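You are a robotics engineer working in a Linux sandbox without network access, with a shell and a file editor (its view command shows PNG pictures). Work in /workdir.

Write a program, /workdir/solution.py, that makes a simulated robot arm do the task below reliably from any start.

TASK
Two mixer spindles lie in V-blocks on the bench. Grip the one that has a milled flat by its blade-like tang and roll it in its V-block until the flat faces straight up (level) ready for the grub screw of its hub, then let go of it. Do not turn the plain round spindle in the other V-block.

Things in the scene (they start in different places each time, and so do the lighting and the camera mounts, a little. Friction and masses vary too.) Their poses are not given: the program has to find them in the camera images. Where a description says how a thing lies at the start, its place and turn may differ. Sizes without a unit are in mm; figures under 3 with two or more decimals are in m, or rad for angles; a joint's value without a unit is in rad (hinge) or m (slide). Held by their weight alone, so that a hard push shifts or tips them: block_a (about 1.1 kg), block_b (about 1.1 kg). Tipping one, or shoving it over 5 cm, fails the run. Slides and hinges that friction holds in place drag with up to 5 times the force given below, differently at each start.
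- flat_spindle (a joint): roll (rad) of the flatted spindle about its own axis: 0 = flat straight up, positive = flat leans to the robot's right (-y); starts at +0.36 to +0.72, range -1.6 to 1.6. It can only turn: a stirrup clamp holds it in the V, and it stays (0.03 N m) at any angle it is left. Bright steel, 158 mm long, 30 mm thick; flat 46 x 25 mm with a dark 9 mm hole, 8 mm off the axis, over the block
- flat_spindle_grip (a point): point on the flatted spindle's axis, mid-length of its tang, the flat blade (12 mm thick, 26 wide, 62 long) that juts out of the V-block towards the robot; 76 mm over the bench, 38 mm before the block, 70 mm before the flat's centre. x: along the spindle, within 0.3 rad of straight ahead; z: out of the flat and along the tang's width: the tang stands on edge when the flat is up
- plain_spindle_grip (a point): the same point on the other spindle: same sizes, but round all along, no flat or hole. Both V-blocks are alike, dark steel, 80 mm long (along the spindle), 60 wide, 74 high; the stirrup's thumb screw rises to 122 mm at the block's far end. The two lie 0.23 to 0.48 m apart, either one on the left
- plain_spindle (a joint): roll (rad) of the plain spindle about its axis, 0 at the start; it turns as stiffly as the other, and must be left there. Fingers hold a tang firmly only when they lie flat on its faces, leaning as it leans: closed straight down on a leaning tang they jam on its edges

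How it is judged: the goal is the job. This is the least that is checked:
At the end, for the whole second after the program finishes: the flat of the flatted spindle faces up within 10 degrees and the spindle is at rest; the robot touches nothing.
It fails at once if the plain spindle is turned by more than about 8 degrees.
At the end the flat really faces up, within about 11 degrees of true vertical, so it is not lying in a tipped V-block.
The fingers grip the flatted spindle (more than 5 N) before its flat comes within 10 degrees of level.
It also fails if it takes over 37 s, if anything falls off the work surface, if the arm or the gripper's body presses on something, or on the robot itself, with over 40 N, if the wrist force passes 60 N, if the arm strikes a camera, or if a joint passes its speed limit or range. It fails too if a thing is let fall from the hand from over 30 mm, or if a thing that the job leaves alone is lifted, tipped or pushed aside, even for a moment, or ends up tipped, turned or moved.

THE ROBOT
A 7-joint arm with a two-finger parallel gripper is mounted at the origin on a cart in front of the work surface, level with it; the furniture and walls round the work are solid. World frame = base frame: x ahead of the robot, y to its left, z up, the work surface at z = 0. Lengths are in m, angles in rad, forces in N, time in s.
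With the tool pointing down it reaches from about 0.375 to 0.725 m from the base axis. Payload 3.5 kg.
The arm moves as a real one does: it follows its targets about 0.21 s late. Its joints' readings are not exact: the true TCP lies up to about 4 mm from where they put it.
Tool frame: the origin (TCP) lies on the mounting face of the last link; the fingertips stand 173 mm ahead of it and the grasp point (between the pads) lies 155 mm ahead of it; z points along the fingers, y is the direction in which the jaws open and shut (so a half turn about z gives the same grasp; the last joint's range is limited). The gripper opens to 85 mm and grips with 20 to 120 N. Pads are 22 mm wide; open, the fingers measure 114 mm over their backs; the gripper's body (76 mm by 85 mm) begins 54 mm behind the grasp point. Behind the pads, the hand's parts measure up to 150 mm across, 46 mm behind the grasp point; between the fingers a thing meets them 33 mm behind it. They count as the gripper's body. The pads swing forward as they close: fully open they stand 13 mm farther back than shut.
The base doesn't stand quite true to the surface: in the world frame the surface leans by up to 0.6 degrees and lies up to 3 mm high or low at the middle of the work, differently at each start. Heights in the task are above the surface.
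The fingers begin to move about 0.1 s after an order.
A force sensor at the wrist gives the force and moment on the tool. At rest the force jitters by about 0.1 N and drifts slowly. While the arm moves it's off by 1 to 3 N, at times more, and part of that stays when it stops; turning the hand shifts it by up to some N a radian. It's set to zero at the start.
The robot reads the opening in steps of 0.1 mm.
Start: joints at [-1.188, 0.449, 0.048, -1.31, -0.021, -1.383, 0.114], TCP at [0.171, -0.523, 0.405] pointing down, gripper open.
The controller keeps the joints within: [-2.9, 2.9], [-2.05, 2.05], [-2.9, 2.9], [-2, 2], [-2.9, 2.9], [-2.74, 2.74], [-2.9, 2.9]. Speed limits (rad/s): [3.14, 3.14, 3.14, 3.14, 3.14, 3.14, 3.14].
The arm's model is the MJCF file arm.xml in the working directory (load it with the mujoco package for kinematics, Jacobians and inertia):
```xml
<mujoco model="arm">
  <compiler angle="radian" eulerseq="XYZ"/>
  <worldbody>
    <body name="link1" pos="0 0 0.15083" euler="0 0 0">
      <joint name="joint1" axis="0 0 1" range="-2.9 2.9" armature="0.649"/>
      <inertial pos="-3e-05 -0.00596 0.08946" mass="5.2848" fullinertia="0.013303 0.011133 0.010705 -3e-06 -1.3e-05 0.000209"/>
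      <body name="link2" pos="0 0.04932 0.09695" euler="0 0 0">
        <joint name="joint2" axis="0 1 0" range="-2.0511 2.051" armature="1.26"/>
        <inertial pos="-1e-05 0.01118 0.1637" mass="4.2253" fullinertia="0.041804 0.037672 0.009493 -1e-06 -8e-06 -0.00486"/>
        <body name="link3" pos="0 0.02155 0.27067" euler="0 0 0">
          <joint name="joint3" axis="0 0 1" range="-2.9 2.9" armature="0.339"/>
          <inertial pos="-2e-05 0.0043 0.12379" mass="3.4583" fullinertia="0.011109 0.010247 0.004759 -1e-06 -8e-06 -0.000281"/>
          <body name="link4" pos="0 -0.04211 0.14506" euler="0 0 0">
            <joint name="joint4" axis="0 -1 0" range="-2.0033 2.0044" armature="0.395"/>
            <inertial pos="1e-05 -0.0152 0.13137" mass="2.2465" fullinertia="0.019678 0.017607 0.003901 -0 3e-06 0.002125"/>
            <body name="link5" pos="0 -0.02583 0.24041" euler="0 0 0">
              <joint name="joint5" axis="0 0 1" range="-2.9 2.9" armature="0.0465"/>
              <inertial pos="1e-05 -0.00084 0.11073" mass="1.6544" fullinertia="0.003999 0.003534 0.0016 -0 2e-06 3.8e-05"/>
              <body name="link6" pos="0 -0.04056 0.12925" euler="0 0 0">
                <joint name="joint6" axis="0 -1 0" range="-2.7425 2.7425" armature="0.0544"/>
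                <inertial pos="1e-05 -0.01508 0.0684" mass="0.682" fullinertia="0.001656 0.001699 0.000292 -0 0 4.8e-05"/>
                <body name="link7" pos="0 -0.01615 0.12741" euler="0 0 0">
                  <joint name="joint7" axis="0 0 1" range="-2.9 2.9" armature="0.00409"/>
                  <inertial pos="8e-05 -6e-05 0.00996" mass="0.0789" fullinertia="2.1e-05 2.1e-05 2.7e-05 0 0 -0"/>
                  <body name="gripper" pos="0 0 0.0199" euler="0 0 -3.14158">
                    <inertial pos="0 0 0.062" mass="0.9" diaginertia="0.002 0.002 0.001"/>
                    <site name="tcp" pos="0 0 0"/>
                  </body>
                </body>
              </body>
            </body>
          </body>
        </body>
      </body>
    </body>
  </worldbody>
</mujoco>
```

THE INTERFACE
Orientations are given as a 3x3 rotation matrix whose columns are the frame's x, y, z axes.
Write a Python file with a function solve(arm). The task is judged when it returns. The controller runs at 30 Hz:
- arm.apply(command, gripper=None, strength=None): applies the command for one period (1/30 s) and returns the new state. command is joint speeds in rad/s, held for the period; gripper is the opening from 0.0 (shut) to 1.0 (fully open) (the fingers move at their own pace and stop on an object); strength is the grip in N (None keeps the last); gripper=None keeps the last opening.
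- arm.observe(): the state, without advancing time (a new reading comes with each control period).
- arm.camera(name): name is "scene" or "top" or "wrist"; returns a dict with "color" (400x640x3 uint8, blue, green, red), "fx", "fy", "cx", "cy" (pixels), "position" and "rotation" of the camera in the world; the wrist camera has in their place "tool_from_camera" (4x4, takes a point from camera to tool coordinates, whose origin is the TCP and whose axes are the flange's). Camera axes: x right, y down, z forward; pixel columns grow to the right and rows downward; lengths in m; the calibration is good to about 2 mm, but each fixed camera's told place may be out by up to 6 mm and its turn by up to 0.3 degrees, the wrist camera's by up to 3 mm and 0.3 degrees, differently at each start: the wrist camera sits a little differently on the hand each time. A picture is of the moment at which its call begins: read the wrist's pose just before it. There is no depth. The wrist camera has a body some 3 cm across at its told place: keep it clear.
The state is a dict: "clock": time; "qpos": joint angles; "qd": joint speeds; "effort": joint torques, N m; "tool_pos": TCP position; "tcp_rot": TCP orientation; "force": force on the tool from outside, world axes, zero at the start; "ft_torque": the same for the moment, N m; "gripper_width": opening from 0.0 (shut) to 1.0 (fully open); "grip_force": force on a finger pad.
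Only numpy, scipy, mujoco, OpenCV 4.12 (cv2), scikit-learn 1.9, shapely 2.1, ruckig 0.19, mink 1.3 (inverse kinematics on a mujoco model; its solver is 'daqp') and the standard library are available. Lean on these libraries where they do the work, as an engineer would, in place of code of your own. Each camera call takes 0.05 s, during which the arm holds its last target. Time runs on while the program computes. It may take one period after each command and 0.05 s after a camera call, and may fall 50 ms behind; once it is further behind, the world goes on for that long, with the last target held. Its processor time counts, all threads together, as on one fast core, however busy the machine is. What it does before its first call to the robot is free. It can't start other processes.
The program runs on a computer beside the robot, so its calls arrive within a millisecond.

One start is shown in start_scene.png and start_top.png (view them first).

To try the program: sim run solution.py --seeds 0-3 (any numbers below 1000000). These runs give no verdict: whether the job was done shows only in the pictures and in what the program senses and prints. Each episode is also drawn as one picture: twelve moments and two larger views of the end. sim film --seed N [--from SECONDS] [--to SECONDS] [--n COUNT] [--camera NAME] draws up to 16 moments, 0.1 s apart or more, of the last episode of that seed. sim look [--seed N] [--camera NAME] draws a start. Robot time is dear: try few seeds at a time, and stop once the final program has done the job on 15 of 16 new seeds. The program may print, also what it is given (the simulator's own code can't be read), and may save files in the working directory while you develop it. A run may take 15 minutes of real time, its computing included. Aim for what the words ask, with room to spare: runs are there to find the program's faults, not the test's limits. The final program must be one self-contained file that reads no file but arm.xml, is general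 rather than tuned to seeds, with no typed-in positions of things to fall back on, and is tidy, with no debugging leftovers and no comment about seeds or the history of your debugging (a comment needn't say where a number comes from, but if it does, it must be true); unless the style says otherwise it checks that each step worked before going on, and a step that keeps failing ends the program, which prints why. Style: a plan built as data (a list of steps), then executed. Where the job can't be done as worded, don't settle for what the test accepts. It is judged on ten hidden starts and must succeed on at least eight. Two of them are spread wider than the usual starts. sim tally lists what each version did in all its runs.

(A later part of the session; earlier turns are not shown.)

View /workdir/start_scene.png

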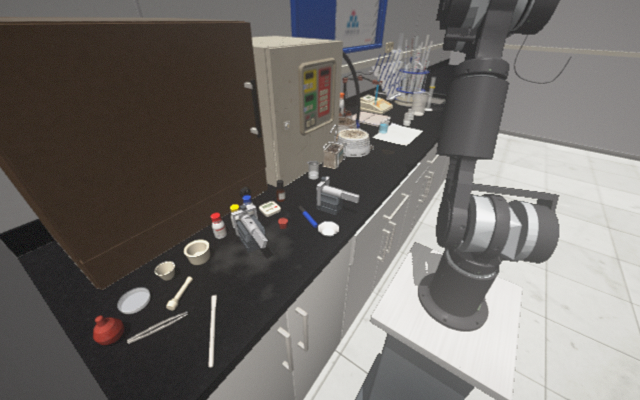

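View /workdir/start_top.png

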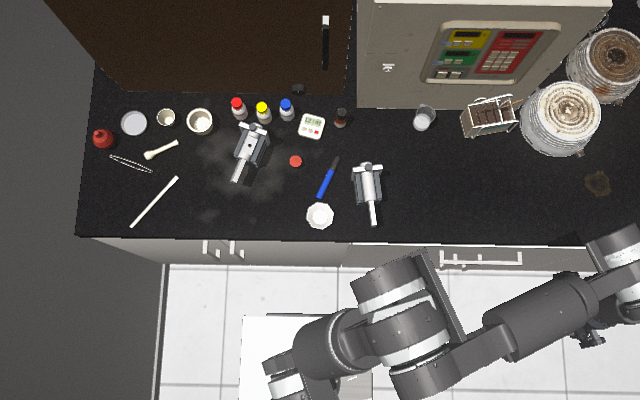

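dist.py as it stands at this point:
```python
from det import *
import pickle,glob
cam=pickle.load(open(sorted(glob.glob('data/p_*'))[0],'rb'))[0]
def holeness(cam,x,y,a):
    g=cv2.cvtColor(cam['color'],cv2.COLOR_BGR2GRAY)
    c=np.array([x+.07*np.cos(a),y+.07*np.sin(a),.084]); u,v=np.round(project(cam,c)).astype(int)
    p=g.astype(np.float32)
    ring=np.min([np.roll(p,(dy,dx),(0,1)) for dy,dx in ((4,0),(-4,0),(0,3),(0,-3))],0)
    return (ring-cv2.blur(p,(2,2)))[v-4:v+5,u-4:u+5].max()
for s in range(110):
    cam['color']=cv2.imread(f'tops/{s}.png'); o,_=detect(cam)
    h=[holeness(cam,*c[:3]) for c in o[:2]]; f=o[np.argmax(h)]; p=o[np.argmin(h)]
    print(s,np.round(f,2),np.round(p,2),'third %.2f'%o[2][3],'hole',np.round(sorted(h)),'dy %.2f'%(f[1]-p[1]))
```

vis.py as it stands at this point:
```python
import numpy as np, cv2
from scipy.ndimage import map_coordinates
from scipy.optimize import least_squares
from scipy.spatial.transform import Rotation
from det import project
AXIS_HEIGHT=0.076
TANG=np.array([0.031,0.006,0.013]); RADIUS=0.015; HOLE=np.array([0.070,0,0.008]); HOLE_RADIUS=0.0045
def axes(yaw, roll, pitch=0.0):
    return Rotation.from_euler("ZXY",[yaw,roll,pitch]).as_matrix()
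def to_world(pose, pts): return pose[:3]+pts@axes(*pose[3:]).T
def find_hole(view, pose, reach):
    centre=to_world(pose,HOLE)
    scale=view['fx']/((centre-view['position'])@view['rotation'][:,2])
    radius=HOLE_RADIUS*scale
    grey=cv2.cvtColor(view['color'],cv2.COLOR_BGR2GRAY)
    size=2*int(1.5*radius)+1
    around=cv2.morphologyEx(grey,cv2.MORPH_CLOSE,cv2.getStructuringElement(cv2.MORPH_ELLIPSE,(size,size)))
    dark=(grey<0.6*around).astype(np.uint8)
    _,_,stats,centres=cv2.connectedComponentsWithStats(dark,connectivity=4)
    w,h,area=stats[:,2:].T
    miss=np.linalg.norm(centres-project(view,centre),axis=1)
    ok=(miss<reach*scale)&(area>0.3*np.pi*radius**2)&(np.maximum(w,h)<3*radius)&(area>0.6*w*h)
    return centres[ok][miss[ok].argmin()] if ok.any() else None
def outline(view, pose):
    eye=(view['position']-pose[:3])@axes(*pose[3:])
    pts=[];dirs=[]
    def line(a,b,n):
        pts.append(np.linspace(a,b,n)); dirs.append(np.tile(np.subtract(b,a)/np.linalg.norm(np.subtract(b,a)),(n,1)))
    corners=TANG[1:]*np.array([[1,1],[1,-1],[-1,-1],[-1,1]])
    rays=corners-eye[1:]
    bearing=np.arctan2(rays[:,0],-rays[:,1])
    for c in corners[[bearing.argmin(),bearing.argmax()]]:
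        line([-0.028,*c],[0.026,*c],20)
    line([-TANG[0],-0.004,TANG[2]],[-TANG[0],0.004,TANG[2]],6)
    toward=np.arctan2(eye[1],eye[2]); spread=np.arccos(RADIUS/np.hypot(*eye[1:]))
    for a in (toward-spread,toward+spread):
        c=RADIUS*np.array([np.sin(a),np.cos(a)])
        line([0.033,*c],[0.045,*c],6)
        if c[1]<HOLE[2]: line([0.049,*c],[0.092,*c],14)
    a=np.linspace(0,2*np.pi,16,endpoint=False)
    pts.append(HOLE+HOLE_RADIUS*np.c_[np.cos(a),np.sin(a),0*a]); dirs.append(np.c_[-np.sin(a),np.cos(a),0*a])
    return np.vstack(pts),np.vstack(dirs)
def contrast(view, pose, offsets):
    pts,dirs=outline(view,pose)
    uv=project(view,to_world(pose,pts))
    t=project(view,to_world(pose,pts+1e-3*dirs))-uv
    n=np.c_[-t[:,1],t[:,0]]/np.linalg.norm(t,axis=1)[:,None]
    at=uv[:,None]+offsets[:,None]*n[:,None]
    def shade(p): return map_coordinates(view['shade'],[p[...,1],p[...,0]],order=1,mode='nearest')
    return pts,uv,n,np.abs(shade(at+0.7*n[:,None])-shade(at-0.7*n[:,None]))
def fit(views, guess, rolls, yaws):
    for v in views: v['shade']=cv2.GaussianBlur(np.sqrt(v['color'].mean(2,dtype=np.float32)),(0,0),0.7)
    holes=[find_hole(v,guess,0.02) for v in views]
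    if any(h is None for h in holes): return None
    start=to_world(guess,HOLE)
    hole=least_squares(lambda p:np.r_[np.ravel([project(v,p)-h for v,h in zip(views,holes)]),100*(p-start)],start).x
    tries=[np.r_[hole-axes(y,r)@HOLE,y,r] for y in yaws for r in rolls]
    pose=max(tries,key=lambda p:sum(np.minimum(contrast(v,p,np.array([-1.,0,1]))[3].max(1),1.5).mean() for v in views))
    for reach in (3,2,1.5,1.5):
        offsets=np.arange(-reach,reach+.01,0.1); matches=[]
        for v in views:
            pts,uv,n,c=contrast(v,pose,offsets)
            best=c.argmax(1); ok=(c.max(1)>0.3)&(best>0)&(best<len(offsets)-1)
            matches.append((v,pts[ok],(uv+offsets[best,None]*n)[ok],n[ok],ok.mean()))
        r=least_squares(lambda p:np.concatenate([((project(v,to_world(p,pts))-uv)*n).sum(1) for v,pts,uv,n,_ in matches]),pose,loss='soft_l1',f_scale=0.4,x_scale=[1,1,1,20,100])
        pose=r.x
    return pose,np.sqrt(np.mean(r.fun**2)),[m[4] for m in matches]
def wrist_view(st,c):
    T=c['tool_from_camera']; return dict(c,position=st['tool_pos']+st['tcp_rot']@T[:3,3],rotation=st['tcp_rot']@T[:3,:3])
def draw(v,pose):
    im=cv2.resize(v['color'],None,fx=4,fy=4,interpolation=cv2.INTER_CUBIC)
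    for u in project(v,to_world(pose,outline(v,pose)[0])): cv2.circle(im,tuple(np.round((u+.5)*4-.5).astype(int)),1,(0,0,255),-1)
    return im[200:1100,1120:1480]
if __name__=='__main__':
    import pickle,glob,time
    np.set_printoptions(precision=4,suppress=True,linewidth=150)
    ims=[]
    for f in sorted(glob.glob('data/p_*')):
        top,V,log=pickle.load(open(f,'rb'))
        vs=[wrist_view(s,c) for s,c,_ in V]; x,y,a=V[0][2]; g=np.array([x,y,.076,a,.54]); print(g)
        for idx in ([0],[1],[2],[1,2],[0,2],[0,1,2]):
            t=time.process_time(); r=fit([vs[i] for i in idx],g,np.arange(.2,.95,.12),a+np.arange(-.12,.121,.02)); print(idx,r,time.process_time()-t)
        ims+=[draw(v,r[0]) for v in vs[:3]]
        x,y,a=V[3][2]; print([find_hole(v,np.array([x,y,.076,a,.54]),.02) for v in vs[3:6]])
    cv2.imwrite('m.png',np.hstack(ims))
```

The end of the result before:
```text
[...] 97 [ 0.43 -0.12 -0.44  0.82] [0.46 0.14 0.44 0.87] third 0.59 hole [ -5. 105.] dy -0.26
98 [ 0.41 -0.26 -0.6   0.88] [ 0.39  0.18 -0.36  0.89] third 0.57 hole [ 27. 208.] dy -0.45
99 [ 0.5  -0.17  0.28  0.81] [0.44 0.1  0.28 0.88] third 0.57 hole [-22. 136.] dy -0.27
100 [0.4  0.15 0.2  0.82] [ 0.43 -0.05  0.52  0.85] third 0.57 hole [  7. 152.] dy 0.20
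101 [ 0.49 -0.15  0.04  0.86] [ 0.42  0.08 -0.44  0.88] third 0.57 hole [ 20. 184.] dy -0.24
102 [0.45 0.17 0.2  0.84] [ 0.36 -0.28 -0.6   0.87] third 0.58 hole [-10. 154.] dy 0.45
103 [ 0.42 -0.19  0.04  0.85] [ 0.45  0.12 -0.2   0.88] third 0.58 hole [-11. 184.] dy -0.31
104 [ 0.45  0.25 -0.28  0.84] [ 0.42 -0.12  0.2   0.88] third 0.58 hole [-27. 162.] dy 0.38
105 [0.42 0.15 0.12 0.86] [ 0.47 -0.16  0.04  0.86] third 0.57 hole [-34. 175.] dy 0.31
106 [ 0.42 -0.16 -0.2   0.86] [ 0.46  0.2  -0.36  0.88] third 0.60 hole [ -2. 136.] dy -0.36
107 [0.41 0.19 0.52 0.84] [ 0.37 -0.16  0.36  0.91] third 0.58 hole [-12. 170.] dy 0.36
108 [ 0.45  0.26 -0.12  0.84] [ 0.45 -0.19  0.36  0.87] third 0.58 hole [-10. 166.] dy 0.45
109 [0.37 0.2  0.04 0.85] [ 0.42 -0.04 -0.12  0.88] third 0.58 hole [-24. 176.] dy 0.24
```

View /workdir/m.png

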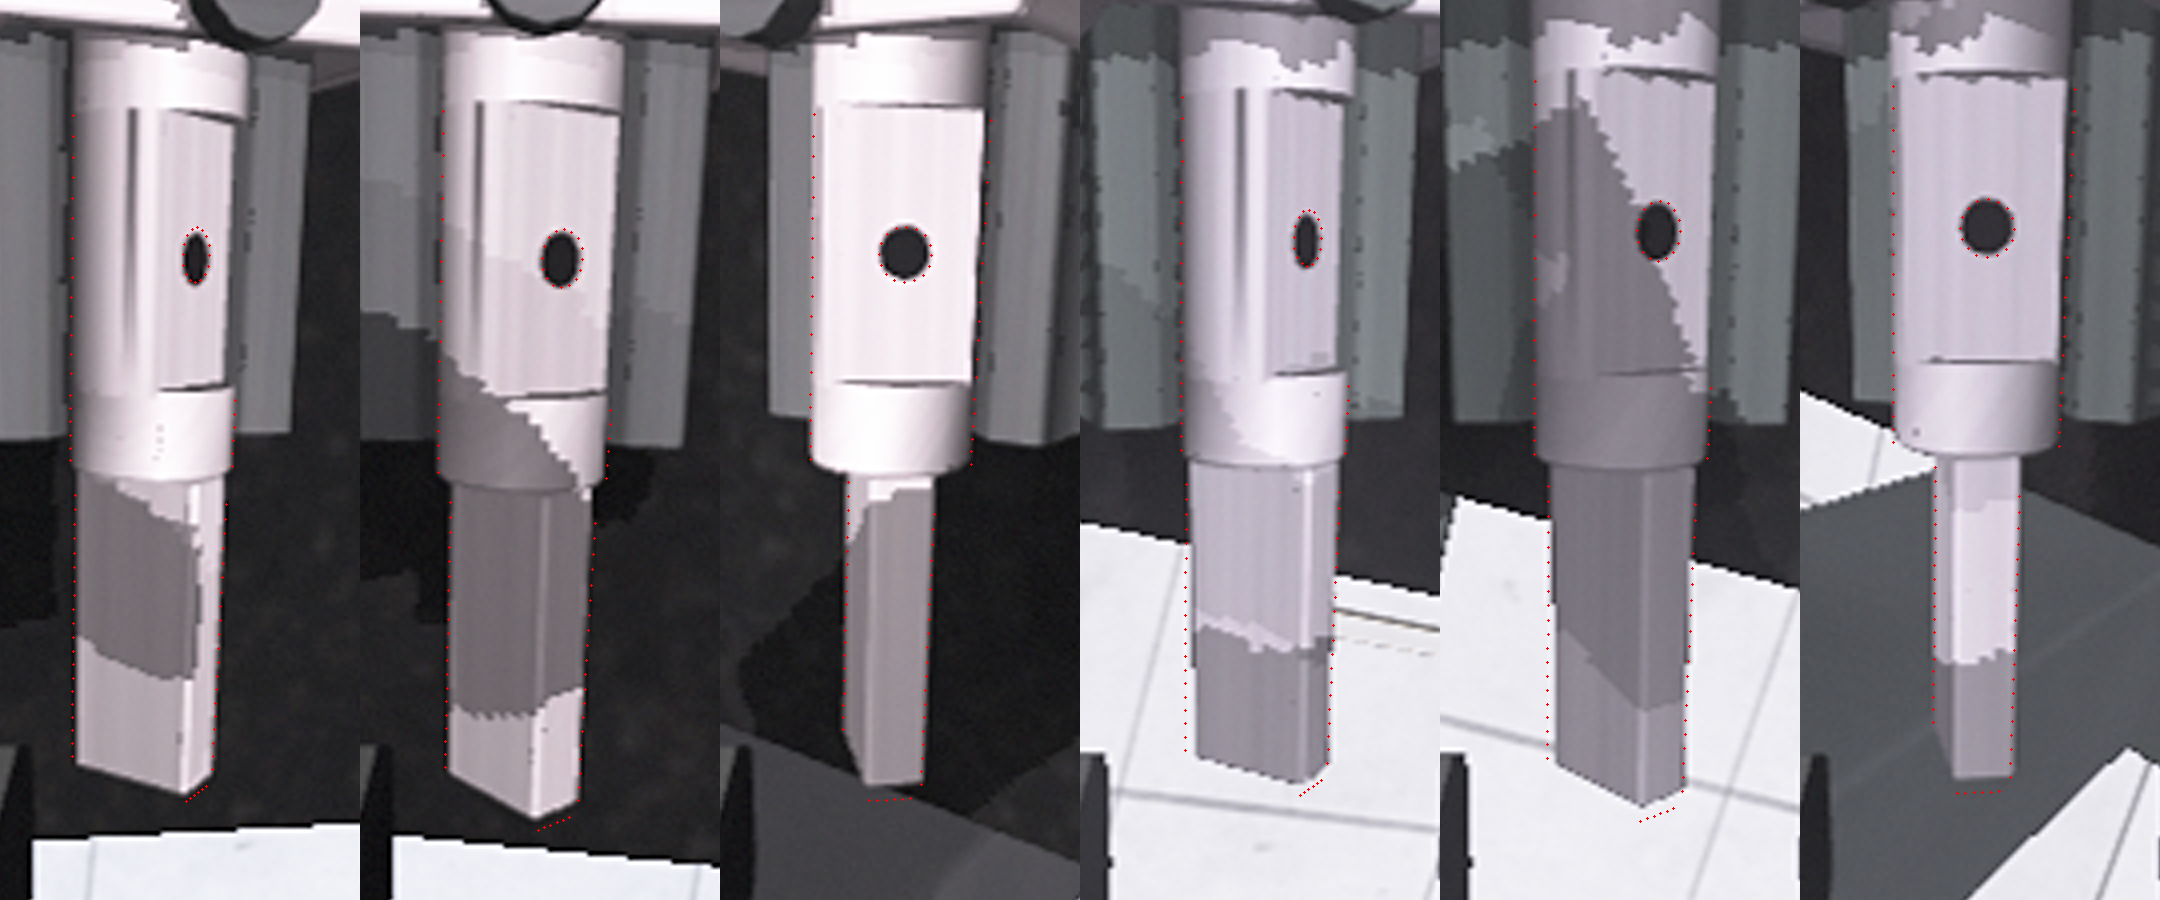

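```bash
cd /workdir; sed -i "s/np.sqrt(v\['color'\].mean(2,dtype=np.float32))/v['color'].mean(2,dtype=np.float32)\/20/" vis.py
cat > cal.py <<'E'
import vis,pickle,glob
from vis import *
np.set_printoptions(precision=4,suppress=True,linewidth=150)
ims=[]
for f in sorted(glob.glob('data/p_*')):
    top,V,log=pickle.load(open(f,'rb'))
    print(V[0][1]['fx'],V[0][1]['cx'],V[0][1]['cy'],V[0][1]['tool_from_camera'][:3,3])
    vs=[wrist_view(s,c) for s,c,_ in V]; x,y,a=V[0][2]; g=np.array([x,y,.076,a,.54])
    for v in vs[:3]:
        pose,rms,_=fit([v],g,np.arange(.2,.95,.12),a+np.arange(-.12,.121,.02)); print(pose,rms)
        off=np.arange(-2,2.01,.05); pts,uv,n,c=contrast(v,pose,off); print((off[c.argmax(1)]*np.sign(n[:,0]))[:-16:3].round(1), off[c.argmax(1)][-16:].mean())
        ims.append(draw(v,pose))
    # finger centre
    st,c,_=V[1]
    q=np.array([l[0] for l in log]); r=np.array([l[1]['qpos'] for l in log]); 
    print('grip',[round(l[1]['gripper_width'],3) for l in log[-33:-10]])
    print('lag', (r-q)[160:184,0].round(4))
cv2.imwrite('m.png',np.hstack(ims))
cv2.imwrite('z.png',np.vstack([np.hstack([cv2.resize(cv2.imread(f'tops/{s}.png')[110:270,170:470],None,fx=3,fy=3) for s in r]) for r in ((94,76),(73,58))]))
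E
python3 cal.py
```

View /workdir/m.png

View /workdir/z.png

```text
279.78140462399716 318.04428378986916 199.67981143284803 [ 0.0772 -0.0048  0.0313]
[ 0.4299 -0.2493  0.0671  0.0879  0.6965] 0.29862884869048084
[ 0.1  0.2 -0.2  0.2 -0.2 -0.4 -0.3  0.3  0.2  0.1 -0.  -0.1 -0.3 -0.4  0.5  0.4 -0.2 -0.7  0.4  2.   0.5  0.4  0.3  0.1] -0.09687499999999832
[ 0.4302 -0.2471  0.0671  0.088   0.6952] 0.31916111005993875
[ 0.1  0.1  0.5 -0.1  0.3 -0.4 -0.   0.4  0.8  0.  -0.2 -0.3  0.   0.2  0.1  0.  -0.4 -0.6 -0.2  0.1  0.5  0.3  0.4  0.2] -0.21874999999999842
[ 0.4303 -0.2438  0.0674  0.0946  0.7304] 0.25390893398094805
[-0.  -0.   0.2 -0.2 -0.2 -0.1 -0.1 -0.   0.2  0.1 -0.1 -0.2 -0.3  0.5  0.3 -0.1 -0.4 -0.8 -0.1 -0.2  0.1 -0.2  0.1  0.4  0.3  0.3  2.   0.1 -0.3] -0.15937499999999838
grip [0.55, 0.55, 0.55, 0.509, 0.452, 0.394, 0.336, 0.277, 0.218, 0.16, 0.101, 0.043, 0.005, 0.0, 0.0, 0.0, 0.0, 0.0, 0.0, 0.0, 0.0, 0.0, 0.0]
lag [ 0.0461  0.0406  0.0346  0.0283  0.0218  0.0158  0.0113  0.0075  0.005   0.0031  0.0016  0.0005 -0.0002 -0.0007 -0.001  -0.001  -0.0009 -0.0006
 -0.0001  0.0006  0.0015  0.0016  0.0012  0.0003]
279.78140462399716 318.04428378986916 199.67981143284803 [ 0.0772 -0.0048  0.0313]
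[ 0.344  -0.2611  0.072   0.2724  0.634 ] 0.48247662415687964
[ 0.1 -0.3 -0.7  0.5 -0.5 -0.3 -0.4  1.1  1.1  0.  -0.5  0.   0.  -0.5  0.7  0.3 -0.6 -1.  -0.1  0.5  0.5 -0.   0.5 -0. ] -0.17499999999999838
[ 0.3441 -0.2586  0.073   0.2747  0.6411] 0.3987755755661149
[ 0.9 -0.1 -0.5  0.1 -0.3  0.9 -0.1  0.6  0.6  0.6  0.7 -0.3 -0.3 -0.3  0.3  0.5  0.  -0.4 -0.1 -0.1  0.  -0.3 -0.2  0.3] -0.18124999999999836
[ 0.3434 -0.2551  0.0734  0.2759  0.6981] 0.31144040677999846
[-0.   0.3  0.  -0.2 -0.1 -0.3 -0.1  0.5  0.9 -0.1 -0.1 -0.1 -0.1  0.4  0.1  0.3 -0.2 -0.2 -0.1 -0.6 -0.1 -0.6 -0.4  0.6  0.4  0.5  2.   2.   2. ] -0.024999999999998232
grip [0.55, 0.55, 0.55, 0.509, 0.452, 0.394, 0.336, 0.277, 0.218, 0.16, 0.101, 0.043, 0.005, 0.0, 0.0, 0.0, 0.0, 0.0, 0.0, 0.0, 0.0, 0.0, 0.0]
lag [0.0884 0.0781 0.0681 0.058  0.048  0.0386 0.03   0.0228 0.017  0.0127 0.0095 0.0072 0.0057 0.0045 0.0038 0.0033 0.003  0.0028 0.0026 0.0025 0.0025
 0.0024 0.0024 0.0024]
```

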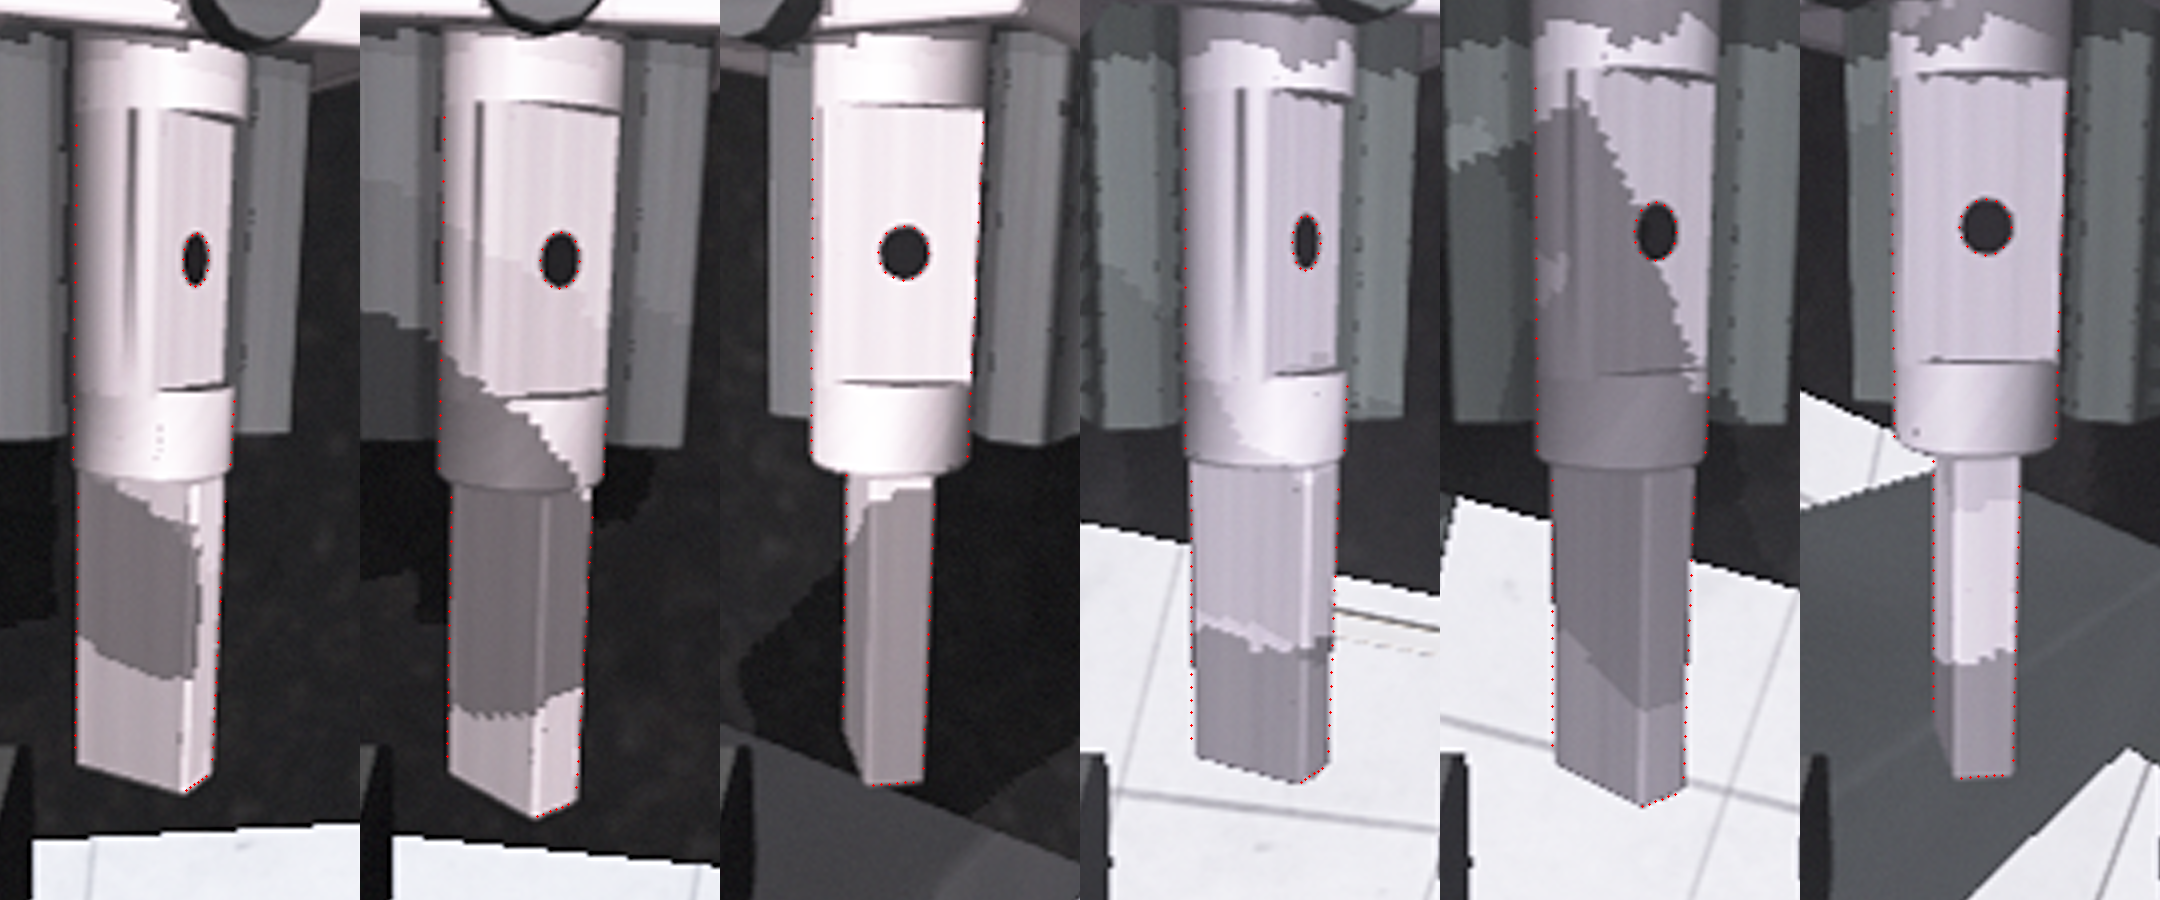

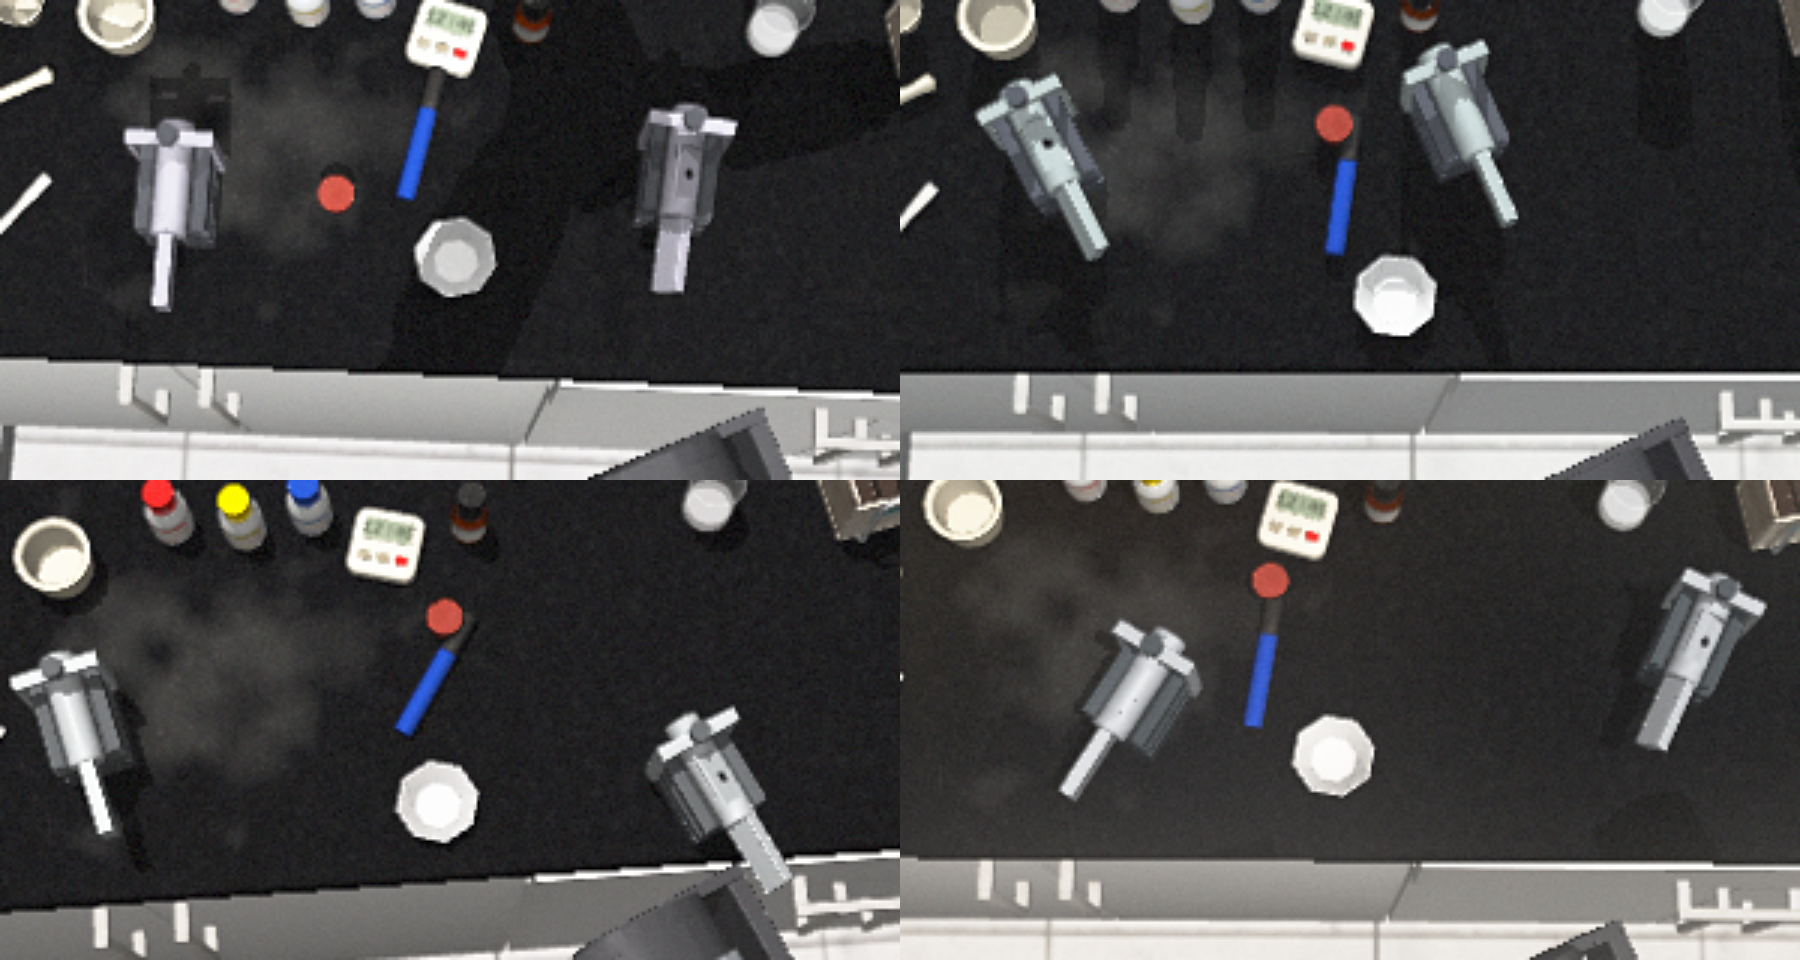

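```bash
cd /workdir; cat > cal2.py <<'E'
import vis,pickle,glob
from vis import *
from scipy.signal import find_peaks
np.set_printoptions(precision=4,suppress=True,linewidth=150)
for f in sorted(glob.glob('data/p_*')):
    top,V,log=pickle.load(open(f,'rb'))
    vs=[wrist_view(s,c) for s,c,_ in V]; x,y,a=V[0][2]; g=np.array([x,y,.076,a,.54])
    pose,rms,_=fit(vs[:3],g,np.arange(.2,.95,.12),a+np.arange(-.12,.121,.02)); print(pose,rms)
    for v in vs[1:3]:
      for z,y in ((.008,0),(.013,0),(.015,0)):
        xs=np.arange(-.04,.14,.0001); uv=project(v,to_world(pose,np.c_[xs,0*xs+y,0*xs+z]))
        p=map_coordinates(v['shade'],[uv[:,1],uv[:,0]],order=3); d=np.abs(np.gradient(p))
        print(z,xs[find_peaks(d,height=0.04,distance=10)[0]]*1000)
    # plain spindle: tip, shoulder triangulated is not available; widths
    v=vs[2]
    for x in (.04,.06,.08,0.0,-.02):
        ys=np.arange(-.02,.02,.0001); z=0 if x>.03 else .013; uv=project(v,to_world(pose,np.c_[0*ys+x,ys,0*ys+z]))
        p=map_coordinates(v['shade'],[uv[:,1],uv[:,0]],order=3); d=np.abs(np.gradient(p)); print('w',x,ys[find_peaks(d,height=0.04,distance=10)[0]]*1000)
E
python3 cal2.py
```

```text
[ 0.4305 -0.2471  0.073   0.0853  0.6819] 0.6450059689713459
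0.008 [-38.3 -31.7 -14.2 -13.1  -9.2  30.4  32.   38.2  47.1  48.5  65.5  74.1  92.3  93.4  99.  103.5 105.7 124.9 128.9 133.8]
0.013 [-36.8 -28.1  -5.   35.6  37.7  47.8  49.2  65.1  68.1  69.3  71.7  91.7  92.8  97.9 102.4 104.5 106.3 107.9 121.1 126.9 132.7]
0.015 [-35.9 -26.7  -3.7  31.3  32.6  33.9  35.9  48.2  49.5  61.4  91.2  92.4  99.4 101.7 102.7 104.3 107.1 108.5 110.1 117.5 119.5 125.9 132.3]
0.008 [-30.2  29.5  31.1  32.6  47.6  49.   66.   74.7  92.8 103.6 105.8 118.4 119.8 129.  135.4]
0.013 [-29.4 -27.5  30.8  32.3  33.7  48.3  49.7  66.4  74.6  92.4 102.9 105.1 117.7 118.8 127.6 133.9]
0.015 [-28.3 -26.5  31.2  32.7  34.2  48.6  50.   66.6  74.5  92.3 102.6 104.8 117.3 118.3 127.  133.3]
w 0.04 [-18.3 -16.1 -13.6 -10.9  -8.3  14.9]
w 0.06 [-18.2 -16.  -14.5  13.6  15. ]
w 0.08 [-17.9 -15.7 -14.1  13.4  15.3]
w 0.0 [-6.2  5.4  9.4]
w -0.02 [-6.4  3.5  5.   7.7 17.4 19.5]
[ 0.3441 -0.2582  0.0786  0.2661  0.6537] 0.6731958567608985
0.008 [-31.8 -12.3  30.8  32.2  47.3  48.7  64.3  65.6  74.2  92.3  93.5  96.9  98.2 104.4 107.  126.4 128.1]
0.013 [-28.1  -9.9  32.   33.4  48.   49.2  55.9  58.4  59.7  67.8  72.1  90.4  92.8 100.4 103.7 105.3 106.9 109.4 122.6 126.9]
0.015 [-27.1  -8.6  32.7  33.9  48.6  50.1  51.6  53.6  56.   91.1  92.3  99.2 103.4 105.  107.5 109.  119.3 120.9 126.4]
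0.008 [-30.4  -7.   -5.4  22.1  31.2  32.7  47.9  65.9  74.6  92.9  93.9 101.5 105.4 107.1 119.6 121.  130. ]
0.013 [-27.8  -3.5  25.4  32.2  33.7  49.3  66.1  74.3  92.2  93.2 100.7 104.5 106.2 118.8 119.8 128.4]
0.015 [-26.8  -2.8  25.8  32.6  34.   48.6  49.6  66.2  74.2  91.9  93.  100.3 104.1 105.9 118.3 119.3 126.8 127.8]
w 0.04 [-18.6 -16.  -14.4 -10.3  -3.4  11.4  12.6  15. ]
w 0.06 [-18.  -15.6 -14.1  13.6  15.2]
w 0.08 [-17.7 -15.5 -13.9  13.6  15.2]
w 0.0 [-6.1  5.4  8.8]
w -0.02 [-6.3  4.9  7.4]
```

```bash
cd /workdir; sed -i 's/line(\[-0.028,\*c\]/line([-0.025,*c]/' vis.py; cat > cal3.py <<'E'
import vis,pickle,glob
from vis import *
np.set_printoptions(precision=4,suppress=True,linewidth=150)
D=[]
for f in sorted(glob.glob('data/p_*')):
    top,V,log=pickle.load(open(f,'rb'))
    vs=[wrist_view(s,c) for s,c,_ in V]; x,y,a=V[0][2]; D.append((vs[:3],np.array([x,y,.076,a,.54])))
for T in ([.028,.006,.013],[.028,.0057,.0127],[.028,.0057,.0124],[.028,.0055,.012],[.0285,.0057,.0124]):
    vis.TANG[:]=T; print(T)
    for vs,g in D:
        for idx in ([0,1,2],[0],[1],[2]):
            p,r,_=fit([vs[i] for i in idx],g,np.arange(.2,.95,.12),g[3]+np.arange(-.12,.121,.02)); print('  ',idx,p,round(r,3))
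E
python3 cal3.py; sim look --seed 94 --camera wrist;  sim look --seed 76 --camera wrist; sim look --seed 20 --camera wrist; sim look --seed 11 --camera wrist
```

```text
[0.028, 0.006, 0.013]
   [0, 1, 2] [ 0.4305 -0.2472  0.0731  0.0857  0.6831] 0.653
   [0] [ 0.4302 -0.2503  0.0639  0.0889  0.7366] 0.24
   [1] [ 0.4301 -0.247   0.0722  0.083   0.6421] 0.498
   [2] [ 0.4304 -0.2458  0.0708  0.0942  0.7182] 0.515
   [0, 1, 2] [ 0.344  -0.2582  0.0788  0.2667  0.6509] 0.684
   [0] [ 0.3434 -0.2597  0.0762  0.2676  0.5549] 0.678
   [1] [ 0.3439 -0.2585  0.078   0.2708  0.578 ] 0.54
   [2] [ 0.3432 -0.2537  0.071   0.275   0.7087] 0.294
[0.028, 0.0057, 0.0127]
   [0, 1, 2] [ 0.4304 -0.2472  0.0732  0.0897  0.7236] 0.626
   [0] [ 0.4295 -0.2476  0.0724  0.0852  0.6753] 0.566
   [1] [ 0.4302 -0.2471  0.0727  0.0855  0.6923] 0.494
   [2] [ 0.4304 -0.2459  0.0709  0.0954  0.748 ] 0.522
   [0, 1, 2] [ 0.3441 -0.2584  0.0791  0.2733  0.6843] 0.708
   [0] [ 0.3433 -0.2593  0.0777  0.2684  0.6062] 0.628
   [1] [ 0.3438 -0.2586  0.0778  0.2727  0.6383] 0.492
   [2] [ 0.3432 -0.2542  0.0718  0.277   0.7334] 0.246
[0.028, 0.0057, 0.0124]
   [0, 1, 2] [ 0.4304 -0.2472  0.0732  0.092   0.7387] 0.622
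   [0] [ 0.4296 -0.2464  0.0761  0.0871  0.6227] 0.456
   [1] [ 0.4302 -0.2471  0.0731  0.0872  0.715 ] 0.534
   [2] [ 0.4303 -0.2429  0.0658  0.096   0.7756] 0.191
   [0, 1, 2] [ 0.344  -0.2585  0.0793  0.2763  0.6988] 0.665
   [0] [ 0.3433 -0.259   0.0784  0.2706  0.6234] 0.673
   [1] [ 0.3439 -0.2587  0.0782  0.2738  0.6547] 0.506
   [2] [ 0.3433 -0.2542  0.0719  0.2774  0.738 ] 0.26
[0.028, 0.0055, 0.012]
   [0, 1, 2] [ 0.4303 -0.2472  0.0732  0.0953  0.7749] 0.679
   [0] [ 0.4299 -0.2466  0.0756  0.0825  0.7266] 0.75
   [1] [ 0.4302 -0.2471  0.0735  0.0931  0.7894] 0.628
   [2] [ 0.4303 -0.243   0.0659  0.097   0.7987] 0.268
   [0, 1, 2] [ 0.344  -0.2586  0.0795  0.2799  0.7302] 0.656
   [0] [ 0.3434 -0.2588  0.0797  0.269   0.6157] 0.696
   [1] [ 0.3438 -0.2587  0.0788  0.2757  0.7011] 0.541
   [2] [ 0.3433 -0.2545  0.0723  0.279   0.76  ] 0.267
[0.0285, 0.0057, 0.0124]
   [0, 1, 2] [ 0.4305 -0.2472  0.0731  0.091   0.737 ] 0.616
   [0] [ 0.4296 -0.2467  0.0751  0.0871  0.6393] 0.436
   [1] [ 0.4302 -0.2471  0.072   0.0886  0.7293] 0.536
   [2] [ 0.4304 -0.2457  0.0706  0.096   0.7552] 0.489
   [0, 1, 2] [ 0.3442 -0.2584  0.0792  0.2754  0.6982] 0.645
   [0] [ 0.3434 -0.2594  0.0775  0.2707  0.6309] 0.637
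   [1] [ 0.3439 -0.2587  0.0773  0.2747  0.6648] 0.483
   [2] [ 0.3438 -0.2573  0.0773  0.2794  0.7204] 0.502
picture: /workdir/pics/look_111.png
picture: /workdir/pics/look_112.png
picture: /workdir/pics/look_113.png
picture: /workdir/pics/look_114.png
```

```bash
cd /workdir; cat > cal2.py <<'E'
import vis,pickle,glob
from vis import *
from scipy.signal import find_peaks
np.set_printoptions(precision=1,suppress=True,linewidth=150)
for f in sorted(glob.glob('data/p_*')):
    top,V,log=pickle.load(open(f,'rb'))
    vs=[wrist_view(s,c) for s,c,_ in V]; x,y,a=V[4][2]
    for Z in (.066,.072,.078,.084):
      for v in (vs[4],vs[6]):
        sh=cv2.GaussianBlur(v['color'].mean(2)/20,(0,0),.7); pose=np.array([x,y,Z,a,0]); out=[]
        ys=np.arange(-.06,.06,.0001)
        def prof(P):
            uv=project(v,to_world(pose,P)); return np.abs(np.gradient(map_coordinates(sh,[uv[:,1],uv[:,0]],order=3)))
        d=prof(np.c_[0*ys+.01,ys,0*ys+.013]); e=ys[find_peaks(d,height=0.1,distance=10)[0]]; e=e[abs(e)<.016]; yc=(e[0]+e[-1])/2
        xs=np.arange(-.04,.14,.0001); d=prof(np.c_[xs,0*xs+yc,0*xs+.013]); g=xs[find_peaks(d,height=0.08,distance=10)[0]]*1000
        print(Z,'w',e*1000,'x',g, round(g[-1]-g[0],1))
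E
python3 cal2.py; python3 -c "
import cv2,numpy as np
im=[cv2.imread(f'pics/look_{i}.png') for i in range(111,115)]
cv2.imwrite('m.png',np.vstack([np.hstack(im[:2]),np.hstack(im[2:])]))"
```

View /workdir/m.png

```text
0.066 w [-5.   6.8] x [ -9.2  -6.8  17.3  30.   31.5  55.6 103.4 105.2 127.  131.4] 140.6
0.066 w [-4.8 -1.1  1.7  6.7] x [-32.3  12.7  30.3  32.2  53.3  55.8 101.9 103.3 123.4 130.4] 162.7
0.072 w [-4.7  6.7] x [ -6.4  -4.1  19.2  31.6  33.   56.3 102.6 104.4 125.5 129.7 139.2] 145.6
0.072 w [-4.7  4.5  6.7] x [-29.7  14.2  31.4  33.3  53.9  56.3 101.4 102.8 122.3 129.2] 158.9
0.078 w [-4.3  6.6] x [ -3.7  -1.4  21.2  33.1  34.4  57.  101.8 103.5 124.  128.  137.3] 141.0
0.078 w [-4.5  5.5  7.4] x [-27.2  11.9  15.7  32.5  34.4  56.9 100.9 102.3 121.2 128.1] 155.3
0.084 w [-4.1  6.6] x [ -1.    1.2  23.1  34.6  35.9  57.7 101.  102.7 122.4 126.4 135.3] 136.3
0.084 w [-4.4  5.5] x [-24.6  17.2  33.7  35.4  55.1  57.5 100.3 101.6 120.3 126.9] 151.5
0.066 w [-6.7  5.4] x [-30.1  21.2  33.5  35.  102.3 107.9 110.4 130.6 134.5] 164.6
0.066 w [-6.5  5.8] x [-29.4  14.7  33.7  35.2 101.5 105.9 107.6 127.1 133.4] 162.8
0.072 w [-6.4  5.4] x [-26.8  22.9  34.8  36.3 101.5 106.9 109.3 129.  132.7 139.4] 166.2
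0.072 w [-6.3  5.7] x [-37.5 -26.9  16.1  34.7  36.2 100.9 105.3 106.9 126.  132.1] 169.6
0.078 w [-6.1  5.5] x [-23.4  24.7  36.2  37.6 100.8 106.  108.3 127.3 131.  137.5] 160.9
0.078 w [-6.1  5.7] x [-34.8 -24.5  17.6  35.7  37.2 100.4 104.6 106.2 124.9 130.8] 165.6
0.084 w [-5.7  5.5] x [-20.1  26.4  37.6  39.  100.1 105.1 107.3 125.7 129.2 135.5] 155.6
0.084 w [-5.8  5.7] x [-32.1 -22.   19.   36.7  38.1  99.9 104.  105.6 123.8 129.6] 161.7
```

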